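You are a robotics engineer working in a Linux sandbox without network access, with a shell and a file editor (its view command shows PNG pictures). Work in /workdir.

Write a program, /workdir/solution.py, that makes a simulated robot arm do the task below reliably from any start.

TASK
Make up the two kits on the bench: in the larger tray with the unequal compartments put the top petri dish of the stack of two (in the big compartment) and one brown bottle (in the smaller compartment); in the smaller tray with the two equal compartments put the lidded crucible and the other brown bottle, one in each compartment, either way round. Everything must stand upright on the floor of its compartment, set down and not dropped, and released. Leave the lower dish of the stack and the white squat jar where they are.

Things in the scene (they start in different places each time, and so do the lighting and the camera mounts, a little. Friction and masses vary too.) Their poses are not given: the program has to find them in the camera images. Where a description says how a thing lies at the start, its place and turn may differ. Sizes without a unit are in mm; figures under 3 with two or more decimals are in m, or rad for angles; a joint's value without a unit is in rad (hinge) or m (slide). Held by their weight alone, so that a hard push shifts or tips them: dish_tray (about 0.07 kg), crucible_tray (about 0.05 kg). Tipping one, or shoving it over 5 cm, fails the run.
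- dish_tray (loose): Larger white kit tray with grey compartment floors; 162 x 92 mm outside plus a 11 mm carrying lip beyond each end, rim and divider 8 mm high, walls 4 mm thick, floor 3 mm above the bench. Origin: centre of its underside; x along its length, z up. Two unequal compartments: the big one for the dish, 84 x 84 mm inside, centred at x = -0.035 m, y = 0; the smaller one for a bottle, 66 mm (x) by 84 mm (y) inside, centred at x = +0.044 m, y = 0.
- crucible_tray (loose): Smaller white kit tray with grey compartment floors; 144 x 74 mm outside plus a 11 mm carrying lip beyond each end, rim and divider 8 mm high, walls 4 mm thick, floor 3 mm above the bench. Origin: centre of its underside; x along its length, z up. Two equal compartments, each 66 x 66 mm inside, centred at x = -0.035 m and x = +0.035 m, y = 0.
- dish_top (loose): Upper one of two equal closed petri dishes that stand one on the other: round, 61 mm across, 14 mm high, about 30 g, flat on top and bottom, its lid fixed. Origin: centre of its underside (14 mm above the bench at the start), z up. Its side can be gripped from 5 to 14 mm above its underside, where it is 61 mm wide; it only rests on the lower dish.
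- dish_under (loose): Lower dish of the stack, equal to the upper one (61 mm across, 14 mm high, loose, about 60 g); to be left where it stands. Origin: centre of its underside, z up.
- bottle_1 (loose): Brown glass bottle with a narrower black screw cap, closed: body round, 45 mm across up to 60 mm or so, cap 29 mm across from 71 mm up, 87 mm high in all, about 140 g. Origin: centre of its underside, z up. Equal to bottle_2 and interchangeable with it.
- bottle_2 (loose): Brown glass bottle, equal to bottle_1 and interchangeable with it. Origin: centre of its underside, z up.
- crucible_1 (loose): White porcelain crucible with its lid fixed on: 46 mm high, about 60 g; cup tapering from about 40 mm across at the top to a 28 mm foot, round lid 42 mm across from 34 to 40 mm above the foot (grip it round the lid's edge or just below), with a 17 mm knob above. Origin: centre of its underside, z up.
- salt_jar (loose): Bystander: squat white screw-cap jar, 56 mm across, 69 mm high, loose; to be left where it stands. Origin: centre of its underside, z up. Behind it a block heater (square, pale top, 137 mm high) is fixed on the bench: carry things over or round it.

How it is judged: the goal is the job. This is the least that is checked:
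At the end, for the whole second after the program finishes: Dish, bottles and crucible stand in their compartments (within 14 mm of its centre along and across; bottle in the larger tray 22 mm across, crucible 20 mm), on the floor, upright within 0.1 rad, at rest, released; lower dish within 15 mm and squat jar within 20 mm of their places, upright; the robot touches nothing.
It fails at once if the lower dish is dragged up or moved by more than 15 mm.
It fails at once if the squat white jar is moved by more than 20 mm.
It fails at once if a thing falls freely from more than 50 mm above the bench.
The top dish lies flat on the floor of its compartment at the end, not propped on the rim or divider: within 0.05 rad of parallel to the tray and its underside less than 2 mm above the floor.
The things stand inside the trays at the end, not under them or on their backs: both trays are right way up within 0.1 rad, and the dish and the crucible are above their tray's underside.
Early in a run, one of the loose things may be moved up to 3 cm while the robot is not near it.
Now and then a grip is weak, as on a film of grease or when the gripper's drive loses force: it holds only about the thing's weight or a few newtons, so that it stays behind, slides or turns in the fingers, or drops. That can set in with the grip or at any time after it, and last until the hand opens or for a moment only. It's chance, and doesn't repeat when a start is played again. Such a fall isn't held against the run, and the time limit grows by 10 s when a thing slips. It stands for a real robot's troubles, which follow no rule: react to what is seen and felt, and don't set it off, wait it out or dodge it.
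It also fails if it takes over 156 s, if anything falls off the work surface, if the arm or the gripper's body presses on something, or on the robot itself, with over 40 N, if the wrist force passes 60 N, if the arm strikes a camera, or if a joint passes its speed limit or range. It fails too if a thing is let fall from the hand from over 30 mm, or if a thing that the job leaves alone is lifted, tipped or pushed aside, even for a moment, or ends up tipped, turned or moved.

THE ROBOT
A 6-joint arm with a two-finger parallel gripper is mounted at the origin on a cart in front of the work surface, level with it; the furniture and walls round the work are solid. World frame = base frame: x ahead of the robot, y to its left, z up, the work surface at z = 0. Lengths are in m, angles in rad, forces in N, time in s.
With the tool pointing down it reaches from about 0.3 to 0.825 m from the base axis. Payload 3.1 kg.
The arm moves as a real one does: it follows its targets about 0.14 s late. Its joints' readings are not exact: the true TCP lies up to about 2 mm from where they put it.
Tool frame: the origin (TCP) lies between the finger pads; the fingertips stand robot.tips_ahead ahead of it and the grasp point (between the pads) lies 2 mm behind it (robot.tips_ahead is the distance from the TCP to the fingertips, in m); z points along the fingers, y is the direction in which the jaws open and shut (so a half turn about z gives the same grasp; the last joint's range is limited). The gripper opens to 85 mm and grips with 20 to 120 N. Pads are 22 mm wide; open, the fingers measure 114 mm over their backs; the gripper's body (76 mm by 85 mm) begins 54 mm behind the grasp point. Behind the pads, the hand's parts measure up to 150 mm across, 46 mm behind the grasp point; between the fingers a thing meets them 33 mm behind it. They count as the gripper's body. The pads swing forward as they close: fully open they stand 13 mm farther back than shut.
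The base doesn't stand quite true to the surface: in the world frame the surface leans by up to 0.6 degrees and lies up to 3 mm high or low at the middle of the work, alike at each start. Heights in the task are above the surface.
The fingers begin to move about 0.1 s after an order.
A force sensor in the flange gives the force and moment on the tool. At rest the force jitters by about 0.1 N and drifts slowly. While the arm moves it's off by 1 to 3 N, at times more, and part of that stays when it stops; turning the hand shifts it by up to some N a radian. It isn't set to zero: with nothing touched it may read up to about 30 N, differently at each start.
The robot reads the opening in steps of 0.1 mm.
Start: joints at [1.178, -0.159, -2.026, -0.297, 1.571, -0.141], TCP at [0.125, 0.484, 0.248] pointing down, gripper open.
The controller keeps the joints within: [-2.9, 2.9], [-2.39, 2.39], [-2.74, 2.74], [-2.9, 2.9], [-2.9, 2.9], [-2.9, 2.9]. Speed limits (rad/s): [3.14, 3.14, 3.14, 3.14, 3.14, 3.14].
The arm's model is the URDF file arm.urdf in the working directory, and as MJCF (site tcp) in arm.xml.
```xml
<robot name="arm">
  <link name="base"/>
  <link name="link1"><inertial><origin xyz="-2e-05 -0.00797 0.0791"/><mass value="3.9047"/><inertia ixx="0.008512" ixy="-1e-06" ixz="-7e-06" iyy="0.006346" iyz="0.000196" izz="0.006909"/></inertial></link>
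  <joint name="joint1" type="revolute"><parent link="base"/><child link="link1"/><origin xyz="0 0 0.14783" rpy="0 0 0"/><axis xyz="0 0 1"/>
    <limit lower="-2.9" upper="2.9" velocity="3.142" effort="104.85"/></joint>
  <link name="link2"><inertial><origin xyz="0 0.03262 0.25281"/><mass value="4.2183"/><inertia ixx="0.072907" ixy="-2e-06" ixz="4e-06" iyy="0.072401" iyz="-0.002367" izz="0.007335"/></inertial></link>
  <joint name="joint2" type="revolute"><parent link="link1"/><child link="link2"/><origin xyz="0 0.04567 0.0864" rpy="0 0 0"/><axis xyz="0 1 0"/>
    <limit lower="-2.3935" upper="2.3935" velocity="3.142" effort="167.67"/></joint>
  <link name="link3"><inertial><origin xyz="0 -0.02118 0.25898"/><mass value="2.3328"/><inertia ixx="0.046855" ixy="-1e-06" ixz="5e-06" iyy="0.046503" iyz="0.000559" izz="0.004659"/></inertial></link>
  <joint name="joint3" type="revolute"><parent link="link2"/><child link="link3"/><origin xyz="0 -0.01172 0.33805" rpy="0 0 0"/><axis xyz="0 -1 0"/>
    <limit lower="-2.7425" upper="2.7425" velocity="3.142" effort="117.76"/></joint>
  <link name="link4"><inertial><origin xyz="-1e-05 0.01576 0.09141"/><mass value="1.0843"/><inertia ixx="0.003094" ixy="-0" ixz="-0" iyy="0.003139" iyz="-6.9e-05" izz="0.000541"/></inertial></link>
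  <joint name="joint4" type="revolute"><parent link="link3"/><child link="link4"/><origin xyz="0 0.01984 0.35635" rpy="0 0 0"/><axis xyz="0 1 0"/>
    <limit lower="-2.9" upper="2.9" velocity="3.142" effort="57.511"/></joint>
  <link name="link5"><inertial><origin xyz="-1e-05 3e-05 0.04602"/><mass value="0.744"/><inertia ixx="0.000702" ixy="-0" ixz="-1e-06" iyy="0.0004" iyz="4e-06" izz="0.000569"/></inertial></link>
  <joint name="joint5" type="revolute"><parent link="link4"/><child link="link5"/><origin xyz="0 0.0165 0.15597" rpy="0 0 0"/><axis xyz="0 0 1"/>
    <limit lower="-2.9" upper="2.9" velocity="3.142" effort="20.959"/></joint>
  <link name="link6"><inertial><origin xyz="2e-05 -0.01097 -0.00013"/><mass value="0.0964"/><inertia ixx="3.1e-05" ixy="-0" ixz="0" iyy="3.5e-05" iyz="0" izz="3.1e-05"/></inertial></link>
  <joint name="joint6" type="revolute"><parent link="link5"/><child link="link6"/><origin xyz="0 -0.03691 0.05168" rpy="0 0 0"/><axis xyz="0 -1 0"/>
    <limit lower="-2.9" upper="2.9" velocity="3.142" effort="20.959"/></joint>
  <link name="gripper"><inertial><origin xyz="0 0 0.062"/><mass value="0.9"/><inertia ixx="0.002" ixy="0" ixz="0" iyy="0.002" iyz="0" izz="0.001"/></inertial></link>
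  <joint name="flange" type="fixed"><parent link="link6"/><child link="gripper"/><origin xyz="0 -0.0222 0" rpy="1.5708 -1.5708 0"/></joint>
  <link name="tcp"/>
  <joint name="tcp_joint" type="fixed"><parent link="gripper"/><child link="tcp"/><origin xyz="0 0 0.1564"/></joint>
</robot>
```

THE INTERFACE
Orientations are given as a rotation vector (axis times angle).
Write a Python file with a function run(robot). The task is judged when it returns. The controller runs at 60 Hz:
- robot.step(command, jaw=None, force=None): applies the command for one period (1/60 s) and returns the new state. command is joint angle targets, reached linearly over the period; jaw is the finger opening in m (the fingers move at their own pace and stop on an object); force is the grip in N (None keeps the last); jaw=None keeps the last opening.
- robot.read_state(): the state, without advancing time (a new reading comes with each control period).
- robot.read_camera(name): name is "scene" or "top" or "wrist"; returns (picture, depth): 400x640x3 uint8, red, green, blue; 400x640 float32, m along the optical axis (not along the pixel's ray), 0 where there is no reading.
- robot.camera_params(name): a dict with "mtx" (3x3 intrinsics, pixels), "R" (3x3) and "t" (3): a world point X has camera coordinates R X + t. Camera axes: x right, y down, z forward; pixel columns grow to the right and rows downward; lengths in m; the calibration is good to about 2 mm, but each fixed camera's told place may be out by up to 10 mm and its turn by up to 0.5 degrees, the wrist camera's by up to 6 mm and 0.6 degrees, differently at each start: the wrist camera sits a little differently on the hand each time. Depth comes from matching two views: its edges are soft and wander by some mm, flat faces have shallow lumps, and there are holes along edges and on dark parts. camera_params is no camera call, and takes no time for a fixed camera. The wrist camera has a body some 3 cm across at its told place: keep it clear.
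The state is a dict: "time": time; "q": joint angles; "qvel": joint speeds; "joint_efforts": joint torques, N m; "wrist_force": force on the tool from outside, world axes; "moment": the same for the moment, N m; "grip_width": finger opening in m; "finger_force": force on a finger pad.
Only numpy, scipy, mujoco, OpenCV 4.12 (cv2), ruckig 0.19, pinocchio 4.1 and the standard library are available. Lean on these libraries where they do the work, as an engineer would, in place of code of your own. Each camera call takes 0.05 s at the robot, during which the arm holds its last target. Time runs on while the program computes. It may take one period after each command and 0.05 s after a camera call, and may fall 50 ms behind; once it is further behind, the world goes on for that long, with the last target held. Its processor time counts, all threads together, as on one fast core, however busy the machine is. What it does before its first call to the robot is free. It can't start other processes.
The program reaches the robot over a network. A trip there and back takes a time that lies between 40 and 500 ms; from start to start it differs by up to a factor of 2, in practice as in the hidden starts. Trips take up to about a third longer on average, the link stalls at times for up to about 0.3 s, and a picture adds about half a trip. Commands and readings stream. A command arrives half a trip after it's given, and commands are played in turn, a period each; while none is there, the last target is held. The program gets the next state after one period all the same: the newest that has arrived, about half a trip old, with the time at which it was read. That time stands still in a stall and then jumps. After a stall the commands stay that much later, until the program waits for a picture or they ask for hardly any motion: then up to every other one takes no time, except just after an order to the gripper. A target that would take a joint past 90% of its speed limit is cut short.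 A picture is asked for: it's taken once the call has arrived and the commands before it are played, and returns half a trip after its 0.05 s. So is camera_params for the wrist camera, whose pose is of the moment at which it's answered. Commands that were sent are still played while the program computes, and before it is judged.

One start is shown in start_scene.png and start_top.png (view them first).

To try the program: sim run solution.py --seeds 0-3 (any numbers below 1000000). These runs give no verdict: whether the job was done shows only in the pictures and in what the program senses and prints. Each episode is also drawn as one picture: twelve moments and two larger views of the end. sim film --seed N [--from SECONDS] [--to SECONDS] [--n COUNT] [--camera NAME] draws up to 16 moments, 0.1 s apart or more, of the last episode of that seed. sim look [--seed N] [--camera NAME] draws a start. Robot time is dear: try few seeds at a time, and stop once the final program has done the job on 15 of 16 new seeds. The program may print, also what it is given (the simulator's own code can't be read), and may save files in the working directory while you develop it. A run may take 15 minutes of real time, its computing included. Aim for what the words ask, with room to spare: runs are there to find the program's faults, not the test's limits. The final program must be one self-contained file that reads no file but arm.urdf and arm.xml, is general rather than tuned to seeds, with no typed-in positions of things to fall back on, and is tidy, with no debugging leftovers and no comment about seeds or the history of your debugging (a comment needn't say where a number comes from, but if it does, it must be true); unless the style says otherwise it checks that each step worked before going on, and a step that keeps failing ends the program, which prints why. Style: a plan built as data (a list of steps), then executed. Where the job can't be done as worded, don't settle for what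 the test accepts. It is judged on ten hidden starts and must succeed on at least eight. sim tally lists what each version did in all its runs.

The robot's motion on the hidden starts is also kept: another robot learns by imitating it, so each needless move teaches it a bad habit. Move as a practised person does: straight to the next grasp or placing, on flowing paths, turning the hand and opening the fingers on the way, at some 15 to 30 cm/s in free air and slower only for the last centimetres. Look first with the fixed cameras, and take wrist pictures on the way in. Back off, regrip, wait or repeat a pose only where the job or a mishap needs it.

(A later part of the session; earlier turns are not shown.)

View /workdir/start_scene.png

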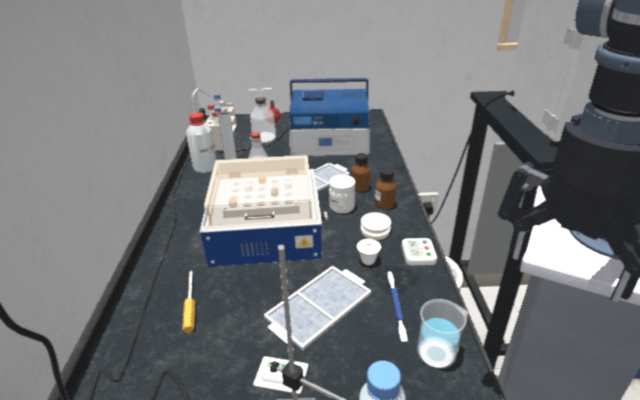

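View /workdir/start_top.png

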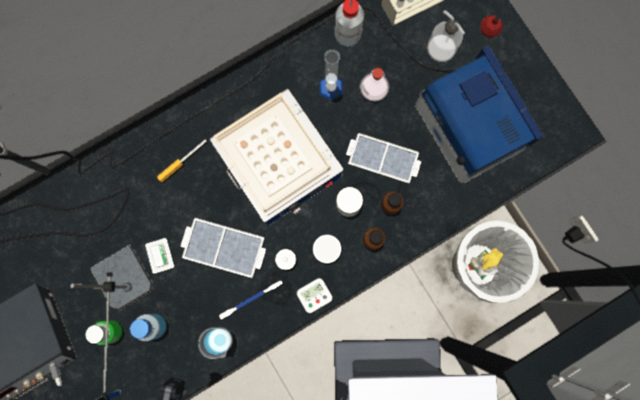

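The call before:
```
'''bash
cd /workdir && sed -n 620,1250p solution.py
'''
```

```text
    left, to_go = along > 0.002, along < marks[-1] - 0.001
    cruise = max(start_z, goal_z, need[left | to_go].max(initial=0))
    rise = ramp(cruise - start_z, 0.2) * (cruise - start_z) + start_z
    fall = ramp(cruise - goal_z, 0.16) * (goal_z - cruise) + cruise
    ticks = np.arange(len(along))
    leave = (np.searchsorted(rise, need - 1e-4) - ticks)[left].max(initial=0)
    descend = (leave + ticks - np.searchsorted(-fall, 1e-4 - need))[to_go].max(initial=0)
    descend = max(descend, len(rise), leave + len(along) - len(fall))
    ticks = np.arange(descend + len(fall))
    poses = np.vstack([route[:1], across])[np.clip(ticks - leave + 1, 0, len(across))]
    poses[:, 2] = np.r_[rise, np.full(descend - len(rise), cruise), fall]
    return poses


# ---------------------------------------------------------------- the arm

def tool_axes(pose):
    return Rotation.from_euler("ZXY", [pose[3], np.pi, pose[4]]).as_matrix()


def turns_at(xy):
    """The yaws that the last joint's range allows at a place."""
    base_turn = np.arctan2(xy[1], xy[0]) - np.arcsin(0.0703 / np.linalg.norm(xy))
    return base_turn + np.linspace(-2.8, 2.8, 65)


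class Arm:
    """Streams hand poses to the robot and takes pictures."""

    # Friction holds a moving joint this far behind its target, so the target is led by as much.
    LAG_FORWARD = np.array([0.0045, 0.0005, 0.006, 0.002, 0.0, 0.0])
    LAG_BACKWARD = np.array([0.004, 0.0015, 0.001, 0.002, 0.0, 0.0])

    def __init__(self, robot, model):
        self.robot, self.model, self.data = robot, model, mujoco.MjData(model)
        self.state = robot.read_state()
        self.q = np.array(self.state["q"])
        tcp, axes = self.forward(self.q)
        self.pose = np.array([*tcp, np.arctan2(axes[1, 0], axes[0, 0]), 0.0])
        self.unlevel = self.q - self.inverse(self.pose, self.q)   # fades out in the first move
        self.q = self.q - self.unlevel
        self.lead = np.zeros(6)
        self.limits = (model.jnt_range + [0.05, -0.05]).T
        self.home = self.pose.copy()
        self.jaw = self.state["grip_width"]
        self.forces = deque(maxlen=24)
        told = robot.camera_params("wrist")
        self.wrist_mtx = np.array(told["mtx"])
        self.wrist_axes = axes.T @ told["R"].T
        self.wrist_eye = axes.T @ (-told["R"].T @ told["t"] - tcp)

    def forward(self, q):
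        self.data.qpos[:] = q
        mujoco.mj_kinematics(self.model, self.data)
        return self.data.site_xpos[0].copy(), self.data.site_xmat[0].reshape(3, 3).copy()

    def inverse(self, pose, q):
        goal, jacobian = tool_axes(pose), np.zeros((6, 6))
        for _ in range(20):
            tcp, axes = self.forward(q)
            error = np.r_[pose[:3] - tcp, Rotation.from_matrix(goal @ axes.T).as_rotvec()]
            if np.abs(error).max() < 2e-5:
                return q
            mujoco.mj_comPos(self.model, self.data)
            mujoco.mj_jacSite(self.model, self.data, jacobian[:3], jacobian[3:], 0)
            q = q + np.clip(np.linalg.solve(jacobian, error), -0.3, 0.3)
        raise OutOfReach("a pose is out of the arm's reach")

    def link_points(self, q):
        """Points along the forearm and the wrist."""
        self.forward(q)
        joints = self.data.xpos[3:7]
        return np.linspace(joints[:-1], joints[1:], 7).reshape(-1, 3)

    @property
    def time(self):
        return self.state["time"]

    @property
    def tcp(self):
        return self.forward(self.state["q"])[0]

    def tips(self, opening):
        return self.robot.tips_ahead - pad_retreat(opening)

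    def step(self, pose=None):
        last, before = self.q, self.time
        if pose is not None:
            self.pose, self.q = np.array(pose), self.inverse(pose, self.q)
            self.unlevel *= 0.95
        moving = np.tanh((self.q - last) / DT / 0.03)
        self.lead += 0.4 * (moving * np.where(moving > 0, self.LAG_FORWARD, self.LAG_BACKWARD) - self.lead)
        target = np.clip(self.q + self.unlevel + self.lead, *self.limits)
        self.state = self.robot.step(target, jaw=self.jaw, force=GRIP_FORCE)
        if self.time > before:
            self.forces.append(np.array(self.state["wrist_force"]))

    def force_change(self):
        """The wrist force now, less what it was a moment ago."""
        forces = list(self.forces)
        return np.median(forces[-4:], 0) - np.median(forces[:-10], 0) if len(forces) > 14 else np.zeros(3)

    def hold(self, seconds):
        for _ in range(round(seconds / DT)):
            self.step()

    def move_jaws(self, opening):
        """Order an opening and wait until the fingers reach it or stop on something."""
        self.jaw, start, widths = opening, self.time, deque(maxlen=5)
        while self.time < start + 2.0:
            before = self.time
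            self.step()
            if self.time > before:
                widths.append(self.state["grip_width"])
            pressing = self.state["finger_force"] > 0.5 * GRIP_FORCE and opening < self.state["grip_width"]
            stopped = len(widths) == 5 and np.ptp(widths) < 0.0004 and (pressing or self.time > start + 0.9)
            if stopped or abs(self.state["grip_width"] - opening) < 0.001:
                break

    def top_view(self, shift=(0.0, 0.0)):
        picture, depth = self.robot.read_camera("top")
        told = self.robot.camera_params("top")
        self.state = self.robot.read_state()
        return View(picture, depth, told["mtx"], told["R"].T, -told["R"].T @ told["t"] + [*shift, 0])

    def wrist_view(self):
        """A wrist picture; the hand's pose is taken back by the 0.05 s that the picture lasts."""
        picture, depth = self.robot.read_camera("wrist")
        self.state = self.robot.read_state()
        tcp, axes = self.forward(self.state["q"] - 0.05 * np.array(self.state["qvel"]))
        return View(picture, depth, self.wrist_mtx, axes @ self.wrist_axes, tcp + axes @ self.wrist_eye, tcp, axes)


# ---------------------------------------------------------------- standing a fallen thing up

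@dataclass
class RightingMoves:
    width: float
    reach: list            # poses to the grasp
    carry: list            # poses to above the site
    down: np.ndarray       # the pose in which the thing stands on the site
    away: np.ndarray
    site: np.ndarray
    upright: bool          # False if the thing is only turned round and laid down again


class Righting:
    """Plans a grasp with the hand leaning over a fallen thing's top end, and a quarter turn."""

    HIGH = 0.23            # TCP height at which the hand can lean freely
    BITE = 0.006           # fingertips beyond the thing's axis
    LINK = 0.06            # radius of the arm's links

    def __init__(self, arm, clutter, others, trays, thing):
        self.arm, self.clutter, self.thing = arm, clutter, thing
        self.width = 2 * thing.shape.holds[0][0]
        ground = clutter.grid.copy()
        for x, y, radius, top in np.vstack([t.cylinders() for t in others]):
            under = np.linalg.norm(clutter.centres - [x, y], axis=2) < radius + 0.002
            ground[under] = np.maximum(ground[under], top)

        def widened(reach):
            size = 2 * round(reach / clutter.CELL) + 1
            return cv2.dilate(ground, cv2.getStructuringElement(cv2.MORPH_ELLIPSE, (size, size)))

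        self.for_hand, self.for_links = widened(0.006), widened(self.LINK)
        free = (widened(0.055) < 0.012) & (clutter.edge_distances > 0.05)
        for tray in trays:
            local = (clutter.centres - tray.xy) @ tray.axes.T
            free &= (np.abs(local) > np.array(tray.size) / 2 + [0.05, 0.04]).any(2)
        sites = clutter.centres[::5, ::5][free[::5, ::5]]
        sites = sites[np.abs(np.linalg.norm(sites, axis=1) - 0.56) < 0.17]
        self.sites = sites[np.argsort(np.linalg.norm(sites - thing.xy, axis=1))[:40]]

        self.tips = arm.tips(self.width)
        hand = []
        for x0, x1, y0, y1, low, high in hand_parts(self.width + JAW_PLAY, self.tips)[:-1]:
            hand += itertools.product(*(np.linspace(a, b, int(abs(b - a) / 0.012) + 2)
                                        for a, b in ((x0, x1), (y0, y1), (-low, -high))))
        self.hand = np.vstack([hand, np.multiply(hand, [1, -1, 1])])

    def hand_clear(self, pose):
        points = self.hand @ tool_axes(pose).T + pose[:3]
        return (points[:, 2] - self.thing.bench - self.for_hand[self.clutter.cells(points[:, :2])]).min() > 0.005

    def passable(self, poses, q):
        """The joints at the end of straight moves through the poses; None if anything is in the way."""
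        for start, goal in itertools.pairwise(poses):
            for pose in np.linspace(start, goal, int(max(distance(start[:3], goal[:3]) / 0.025,
                                                         distance(start[3:], goal[3:]) / 0.2)) + 2)[1:]:
                try:
                    q = self.arm.inverse(pose, q)
                except OutOfReach:
                    return None
                links = self.arm.link_points(q)
                room = links[:, 2] - self.LINK - self.for_links[self.clutter.cells(links[:, :2])]
                easy = q[2] < -0.45 and abs(q[3]) < 1.5 and abs(q[4] - np.pi / 2) < 1.15 and abs(q[5]) < 2.8
                if not (easy and room.min() > 0.015 and self.hand_clear(pose)):
                    return None
        return q

    def plan(self, fallen):
        """Moves that stand the thing up or, failing that, lay it down with its top away from the robot."""
        for lean, (radius, hold), side in itertools.product(np.radians([45, 35, 25, 52, 0]),
                                                            self.thing.shape.holds, (1, -1)):
            point = fallen.foot + hold * fallen.axis
            ahead = turns_at(point[:2]).mean()
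            yaw = (fallen.azimuth + (side > 0) * np.pi - ahead + np.pi) % (2 * np.pi) - np.pi + ahead
            grasp = self.pose_at(point, yaw, side * lean)
            reach = [np.r_[grasp[:2], self.HIGH, grasp[3:]], grasp]
            q = self.passable([self.arm.pose, *reach], self.arm.q) if self.hand_clear(grasp) else None
            if q is None:
                continue
            upright = lean > 0
            pitch = side * (lean + fallen.elevation - upright * np.pi / 2)
            for site, spin in itertools.product(self.sites, np.radians(sorted(range(-180, 181, 20), key=abs))):
                if not upright and heading(fallen.azimuth + spin) @ site < 0.3 * np.linalg.norm(site):
                    continue
                down = self.pose_at(np.r_[site, hold if upright else radius], yaw + spin, pitch)
                if not self.hand_clear(down):
                    continue
                away = np.r_[down[:3] - 0.05 * tool_axes(down)[:, 2], down[3:]]
                high = np.r_[away[:2], self.HIGH, away[3:]]
                carry = [np.r_[pose[:2], self.load_height(grasp, down), pose[3:]] for pose in (grasp, down)]
                if self.passable([grasp, *carry, down, away, high, high * [1, 1, 1, 1, 0]], q) is not None:
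                    return RightingMoves(self.width, reach, carry, down, away, site, upright)
        return None

    def pose_at(self, point, yaw, pitch):
        """The pose in which a point (height above the bench) is just between the fingertips."""
        pose = np.r_[point + [0, 0, self.thing.bench], yaw, pitch]
        pose[:3] -= (self.tips - self.BITE) * tool_axes(pose)[:, 2]
        return pose

    def load_height(self, start, goal):
        """A TCP height at which the turning thing passes over what lies between."""
        below = self.for_links[self.clutter.cells(np.linspace(start[:2], goal[:2], 20))].max()
        return below + 0.6 * self.thing.shape.height + 0.04


# ---------------------------------------------------------------- the job

class Job:
    """What is known of the bench, the plan, and the steps that carry it out."""

    def __init__(self, arm):
        """Calibrate the wrist camera on the fingers, lay the top camera on it, find everything."""
        self.arm = arm
        top, wrist = arm.top_view(), arm.wrist_view()
        offset = finger_offset(wrist, arm.jaw, arm.tips(arm.jaw))
        arm.wrist_eye = arm.wrist_eye - offset
        self.shift = camera_shift(top, wrist) - (wrist.axes @ offset)[:2]
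        top = View(top.picture, top.depth, top.mtx, top.rotation, top.eye + [*self.shift, 0])

        self.trays = self.dish_tray, self.crucible_tray = find_trays(top)
        middle = (self.dish_tray.xy + self.crucible_tray.xy) / 2
        jar, self.dish, self.crucible, *self.bottles = find_things(top, middle)
        self.lower_dish = Thing("lower dish", DISH, self.dish.xy)
        self.things = [jar, self.dish, self.crucible, *self.bottles, self.lower_dish]
        self.clutter = Clutter(top, middle, self.things, arm.pose[:2])

        self.held = None           # the thing in the hand ...
        self.hang = 0.0            # ... how far its underside is below the TCP ...
        self.grip = 0.0            # ... and the opening at which it was gripped
        self.bench = 0.0           # world height of the bench under the hand
        self.last_look = np.inf    # time of the wrist picture that still holds
        self.dish_taken = False
        self.missing = set()       # things that are not where they were last known to be

    # ------------------------------------------------------------ the plan

    def grasp_room(self, shape, xy, base, yaws, cylinders, pitch=0.0):
        """For each yaw, the open hand's clearance when it stands round a thing at this place."""
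        width = 2 * shape.radius
        boxes = hand_boxes(width + JAW_PLAY, self.arm.tips(width + JAW_PLAY), pitch)
        return clearances(boxes, xy, base + shape.tips + self.arm.tips(width), yaws, cylinders)

    def make_plan(self):
        """The order and the compartments that leave the hand most room, with the least travel."""
        big, small = Slot(self.dish_tray, -0.035), Slot(self.dish_tray, 0.044)
        pair = [Slot(self.crucible_tray, along) for along in (-0.035, 0.035)]

        def site(thing, slot):
            return (slot.xy, FLOOR) if slot else (thing.xy, thing.base)

        @cache
        def room(thing, slot, other=None, other_slot=None):
            cylinders = other.cylinders(*site(other, other_slot)) if other else self.clutter.cylinders
            xy, base = site(thing, slot)
            return self.grasp_room(thing.shape, xy, base, turns_at(xy), cylinders)

        @cache
        def climb(thing, slot, other, other_slot):
            """The height of the other thing if it stands in the straight way to the slot."""
            xy, base = site(other, other_slot)
            gap = np.linalg.norm(np.linspace(thing.xy, slot.xy, 20) - xy, axis=1).min()
            return (base + other.shape.height) * (gap < thing.shape.girth + other.shape.girth + MARGIN)

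        def cost(moves):
            total, here, placed = 0.0, self.arm.pose[:2], {}
< truncated lines 301-350 >
...goal, jaw, lift_goal):
        """The poses of a move: straight or bowed round what is in the way, and no higher than needed."""
        arm, start, goal = self.arm, self.arm.pose, np.array(goal, float)
        span = distance(start[:2], goal[:2])
        s = np.linspace(0, 1, int(max(span / 0.012, abs(goal[3] - start[3]) / 0.15)) + 3)[:, None]
        line = start + s * (goal - start)
        side = np.r_[heading(np.arctan2(*(goal - start)[1::-1]) + np.pi / 2), 0, 0, 0]
        bows = [0.0, 0.08, -0.08, 0.16, -0.16, 0.25, -0.25] if self.held and span > 0.1 else [0.0]
        tips = arm.tips(min(arm.state["grip_width"], jaw))
        widths = {jaw} if self.held else {arm.jaw, jaw}
        boxes = np.vstack([hand_boxes(width, tips, pitch) for width in widths for pitch in {start[4], goal[4]}])
        load = self.held and (self.held.shape.girth, self.hang)
        obstacles, options = self.obstacles(), []
        for bow in bows:
            path = line + 4 * s * (1 - s) * bow * span * side
            need = self.bench + safe_heights(boxes, path[:, :2], path[:, 3],
                                             close_to(obstacles, path[::3, :2], 0.15 + 0.1 * bool(goal[4] or start[4])), load)
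            overhang = np.maximum(0.06 - self.clutter.edge_distance(path[:, :2]), 0).mean()
            cost = span * 8 / 3 * bow ** 2 + 2 * max(need.max(), goal[2]) + 20 * overhang
            options.append((cost, path, need))
        _, path, need = min(options, key=lambda option: option[0])
        goal_z = max(goal[2], need[-2:].max()) if lift_goal else goal[2]
        return blend(path, need, start[2], goal_z, 0.24 if self.held else 0.28)

    def travel(self, goal, jaw=None, lift_goal=True):
        """Go to a pose, setting the jaws on the way."""
        self.follow(self.route(goal, self.grip if self.held else jaw or self.arm.jaw, lift_goal), jaw)

    def follow(self, poses, jaw=None):
        """Stream the poses; stop if the load is lost or the hand meets something."""
        arm, start = self.arm, self.arm.pose
        for index, pose in enumerate(poses):
            if jaw and (distance(pose[:2], start[:2]) > 0.003 or index > len(poses) / 2):
                arm.jaw = jaw
            arm.step(pose)
            if self.held and self.hand_is_empty():
                self.lose(poses[index:])
            if np.linalg.norm(np.maximum(arm.force_change(), [-np.inf, -np.inf, 0])) > 15:
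                self.back_off()
                raise Mishap("the hand met something")

    def back_off(self):
        arm = self.arm
        touched = np.r_[arm.tcp, arm.pose[3:]]
        for pose in straight((touched + arm.pose) / 2, touched + [0, 0, 0.03, 0, 0], 0.15):
            arm.step(pose)
        arm.forces.clear()

    def hand_is_empty(self):
        return self.arm.state["grip_width"] < self.arm.jaw + 0.002

    def lose(self, path=None):
        """Note where the load was lost, and come to rest along the path that was being followed."""
        thing, self.held = self.held, None
        thing.xy, thing.base = self.arm.tcp[:2], 0.0
        self.missing.add(thing)
        self.arm.jaw = self.grip + JAW_PLAY
        if path is not None:
            for index in np.cumsum(np.linspace(1, 0, 16)):
                self.arm.step([np.interp(index, np.arange(len(path)), column) for column in path.T])
        raise Mishap(f"the {thing.name} slipped from the fingers")

    # ------------------------------------------------------------ looking

    def look(self, at=None, settle=0.1):
        """Take a wrist picture and bring what it shows up to date, above all the thing looked at."""
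        self.arm.hold(settle)
        view = self.arm.wrist_view()
        self.bench, self.last_look = view.bench_at(view.tcp[:2]), self.arm.time
        self.clutter.sharpen(view)
        for thing in self.things:
            if thing in (self.held, self.lower_dish, *self.missing):
                continue
            if view.shows(thing.xy, thing.base + thing.shape.face):
                disc = view.find_top(thing.shape, thing.base, thing.xy, NUDGE + 0.012)
                if disc and (thing is at or disc.score > 0.6):
                    self.note(thing, view, disc)
        return view

    def note(self, thing, view, disc):
        thing.xy, thing.base, thing.seen = disc.xy, disc.height - thing.shape.face, self.last_look
        thing.bench = view.bench_at(disc.xy)
        if thing is self.dish and not self.dish_taken:
            self.lower_dish.xy, self.lower_dish.seen = thing.xy, thing.seen
        self.missing.discard(thing)

    def just_seen(self, thing):
        return thing.seen >= self.last_look and thing not in self.missing

    def unexplained(self, view, thing):
        """The pixels that belong neither to the clutter nor to any other thing."""
        mask = np.isfinite(view.height)
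        xy = np.nan_to_num(np.stack([view.x, view.y], -1))
        clutter = self.clutter.ceiling[self.clutter.cells(xy)]
        mask &= (clutter == 0) | ((clutter < 0.03) & (view.height > clutter + 0.005))
        for other in self.things:
            if other is not thing and other not in self.missing:
                on_other = np.hypot(view.x - other.xy[0], view.y - other.xy[1]) < other.shape.girth + 0.003
                mask &= ~(on_other & (view.height < other.base + other.shape.height + 0.003))
        return mask

    def strays(self, view, thing):
        """Points of each unexplained lump that could be the thing, the nearest first."""
        mask = self.unexplained(view, thing) & (view.height > 0.011) & (view.height < 0.1)
        mask = cv2.morphologyEx(mask.astype(np.uint8), cv2.MORPH_CLOSE, np.ones((3, 3)))
        count, labels = cv2.connectedComponents(cv2.erode(mask, np.ones((5, 5))))
        lumps = []
        for label in range(1, count):
            pixels = (labels == label) & (view.depth > 0)
            if 0.0004 < ((view.depth[pixels] / view.mtx[0, 0]) ** 2).sum() < 0.006:
                points = np.column_stack([view.x[pixels], view.y[pixels], view.height[pixels]])
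                tall = np.percentile(points[:, 2], 90) > 0.65 * min(thing.shape.height, 2 * thing.shape.girth)
                middle = points[:, :2].mean(0)
                if tall and self.clutter.edge_distance(middle) > 0 and 0.3 < np.linalg.norm(middle) < 0.8:
                    lumps.append(points[::len(points) // 200 + 1].astype(float))
        return sorted(lumps, key=lambda points: distance(points[:, :2].mean(0), thing.xy))

    def spot_standing(self, view, thing):
        """Whether the picture shows the thing standing near where it was last known to be."""
        shape, mask = thing.shape, self.unexplained(view, thing)
        discs = [view.find_disc(shape.radius, base + shape.face, thing.xy, 0.15, 0.007, 0.002, mask)
                 for base in ((0.003, 0.009, DISH.face) if thing is self.dish else (0.003,))]
        disc = max(filter(None, discs), key=lambda d: d.score, default=None)
        if disc and disc.score > 0.6 and np.linalg.norm(disc.slope) < 0.45:
            if not any(self.fallen_fits(view, thing, disc.xy, 0.03)):
                self.note(thing, view, view.find_top(shape, disc.height - shape.face, disc.xy, 0.01) or disc)
        return self.just_seen(thing)

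    def fallen_fits(self, view, thing, near, reach):
        for points in self.strays(view, thing) if thing.shape.outline else ():
            if distance(points[:, :2].mean(0), near) < reach:
                yield fit_fallen(thing.shape, points)

    def spot_fallen(self, view, thing):
        """The pose in which the picture shows the thing lying, if it does."""
        fallen = next(filter(None, self.fallen_fits(view, thing, thing.xy, 0.25)), None)
        if fallen:
            thing.xy = (fallen.foot + fallen.axis * thing.shape.height / 2)[:2]
            thing.bench = view.bench_at(thing.xy)
        return fallen

    def search(self, thing):
        """Find a lost thing: from where the hand is, from higher up, then with the top camera."""
        arm, before = self.arm, None
        if self.spot_standing(self.look(), thing):
            return
        for _ in range(10):
            if before is None or distance(thing.xy, arm.pose[:2]) > 0.04:
                yaws = turns_at(thing.xy)
                self.travel([*thing.xy, 0.2, np.clip(arm.pose[3], yaws[0], yaws[-1]), 0], jaw=0.08)
            view = self.look(settle=0.3)
            if self.spot_standing(view, thing):
                return
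            fallen = self.spot_fallen(view, thing)
            if fallen and before and distance(fallen.foot, before.foot) < 0.0025:
                self.stand_up(thing, fallen)
                if thing not in self.missing:
                    return
            before = fallen
            if fallen is None:
                self.travel(arm.home)
                lumps = self.strays(arm.top_view(self.shift), thing)
                if not lumps or distance(lumps[0][:, :2].mean(0), view.tcp[:2]) < 0.02:
                    break
                thing.xy = lumps[0][:, :2].mean(0)
        raise GiveUp(f"the {thing.name} is not to be seen at rest in a pose in which it can be taken")

    def stand_up(self, thing, fallen):
        """Take a fallen thing with a leaning hand, turn it upright and set it down on the bench."""
        arm = self.arm
        others = [t for t in self.things if t is not thing]
        moves = Righting(arm, self.clutter, others, self.trays, thing).plan(fallen)
        if moves is None:
            raise Blocked(f"there is no room to stand the fallen {thing.name} up")
        print(f"{arm.time:.1f} s: standing the fallen {thing.name} up")
        try:
            for pose in moves.reach:
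                self.follow(straight(arm.pose, pose, 0.15), jaw=moves.width + JAW_PLAY)
            arm.hold(0.2)
            self.close_on(thing, moves.width)
            for pose in (*moves.carry, moves.down + [0, 0, 0.007, 0, 0]):
                self.follow(straight(arm.pose, pose, 0.15))
            self.touch_down(moves.down[2] - 0.002)
            self.held, thing.xy, thing.base = None, moves.site, 0.0
            if moves.upright:
                self.missing.discard(thing)
            arm.move_jaws(moves.width + JAW_PLAY)
            self.follow(straight(arm.pose, moves.away, 0.1))
        except Mishap as mishap:
            if self.held:
                raise GiveUp(f"{mishap} while standing the {thing.name} up") from None
            self.straighten()
            raise
        self.straighten()

    def straighten(self):
        """Rise, and point the fingers down again."""
        arm = self.arm
        high = np.r_[arm.pose[:2], Righting.HIGH, arm.pose[3:]]
        for pose in np.vstack([straight(arm.pose, high, 0.17), straight(high, high * [1, 1, 1, 1, 0], 0.17)]):
            arm.step(pose)
        self.last_look = np.inf

    def close_on(self, thing, width):
        arm = self.arm
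        arm.move_jaws(width - SQUEEZE)
        self.grip = arm.state["grip_width"]
        if not -0.008 < self.grip - width < 0.003:
            arm.move_jaws(width + JAW_PLAY)
            self.missing.add(thing)
            raise Mishap(f"the fingers did not close on the {thing.name}")
        self.held = thing

    # ------------------------------------------------------------ the steps

    def pick(self, step):
        arm, thing, shape = self.arm, step.thing, step.thing.shape
        if self.held:
            return
        if thing in self.missing:
            self.search(thing)
        width = 2 * shape.radius
        above = self.bench + thing.base + shape.height + HOVER_GAP + arm.tips(width + JAW_PLAY)
        if self.just_seen(thing) and distance(thing.xy, arm.pose[:2]) < 0.04 and arm.pose[2] > above - 0.015:
            arm.move_jaws(width + JAW_PLAY)
        else:
            *turn, _ = self.choose_turn(thing, thing.xy, thing.base, TURN_ON_THE_WAY)
            self.travel([*thing.xy, above, *turn], jaw=width + JAW_PLAY)
            self.look(at=thing)
        if not self.just_seen(thing):
            self.missing.add(thing)
            raise Mishap(f"the {thing.name} is not where it was")
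        *turn, room = self.choose_turn(thing, thing.xy, thing.base, TURN_ON_THE_SPOT)
        if room < 0:
            raise Blocked(f"there is no room for the hand round the {thing.name}")
        self.hang = shape.tips + arm.tips(width)
        self.travel([*thing.xy, thing.bench + thing.base + self.hang, *turn], lift_goal=False)
        arm.hold(0.05)
        self.close_on(thing, width)
        self.dish_taken |= thing is self.dish
        self.ease_out(thing)

    def ease_out(self, thing):
        """Draw a thing that stands against or under the clutter aside, so that it can be lifted."""
        near = close_to(self.clutter.cylinders, thing.xy, thing.shape.girth + 0.002)
        near = near[near[:, 3] > thing.base + thing.shape.face]
        if len(near):
            away = thing.xy - near[:, :2].mean(0)
            depth = thing.shape.girth + 0.009 - np.linalg.norm(near[:, :2] - thing.xy, axis=1).min()
            aside = away / np.linalg.norm(away) * min(depth, 0.02)
            others = np.vstack([t.cylinders() for t in self.things if t not in (thing, self.lower_dish)])
            width, pose = 2 * thing.shape.radius, self.arm.pose + [*aside, 0.003, 0, 0]
            boxes = hand_boxes(width, self.arm.tips(width), pose[4])
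            if clearances(boxes, pose[:2], pose[2] - self.bench, pose[3:4], others)[0] > 0.004 and \
                    not len(close_to(others, pose[:2], thing.shape.girth + 0.004)):
                self.follow(straight(self.arm.pose, pose, 0.06))

    def sight_load(self, thing):
        """A picture, and the load's top face in it; a load that has turned is first brought level."""
        arm = self.arm
        for may_turn in (True, False):
            view = self.look()
            top = view.find_load(thing.shape, self.hang)
            if top is None or self.hand_is_empty():
                self.lose()
            pitch = np.clip(arm.pose[4] - np.arctan(top.tilt @ heading(arm.pose[3])), -0.4, 0.4)
            if not may_turn or abs(pitch - arm.pose[4]) < 0.12:
                return view, top
            self.travel(np.r_[arm.pose[:4], pitch])

    def sight_tray(self, thing, slot, reach, twist):
        """Find the tray; returns the load's foot, at its lowest, as seen from the TCP."""
        (view, top), tray, shape = self.sight_load(thing), slot.tray, thing.shape
        fit = view.find_tray(tray, tray.xy, tray.yaw, reach, twist)
        if not fit.sure:
            return None
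        tray.xy, tray.yaw = fit.xy, fit.yaw
        thing.bench = view.bench_at(slot.xy)
        self.hang = view.tcp[2] - (view.bench_at(top.xy) + top.height - shape.face)
        tilt = np.arctan(np.linalg.norm(top.tilt))
        foot_radius = shape.outline[0][0] if shape.outline else shape.radius
        lower = foot_radius * np.sin(tilt) - shape.face * (1 - np.cos(tilt))
```

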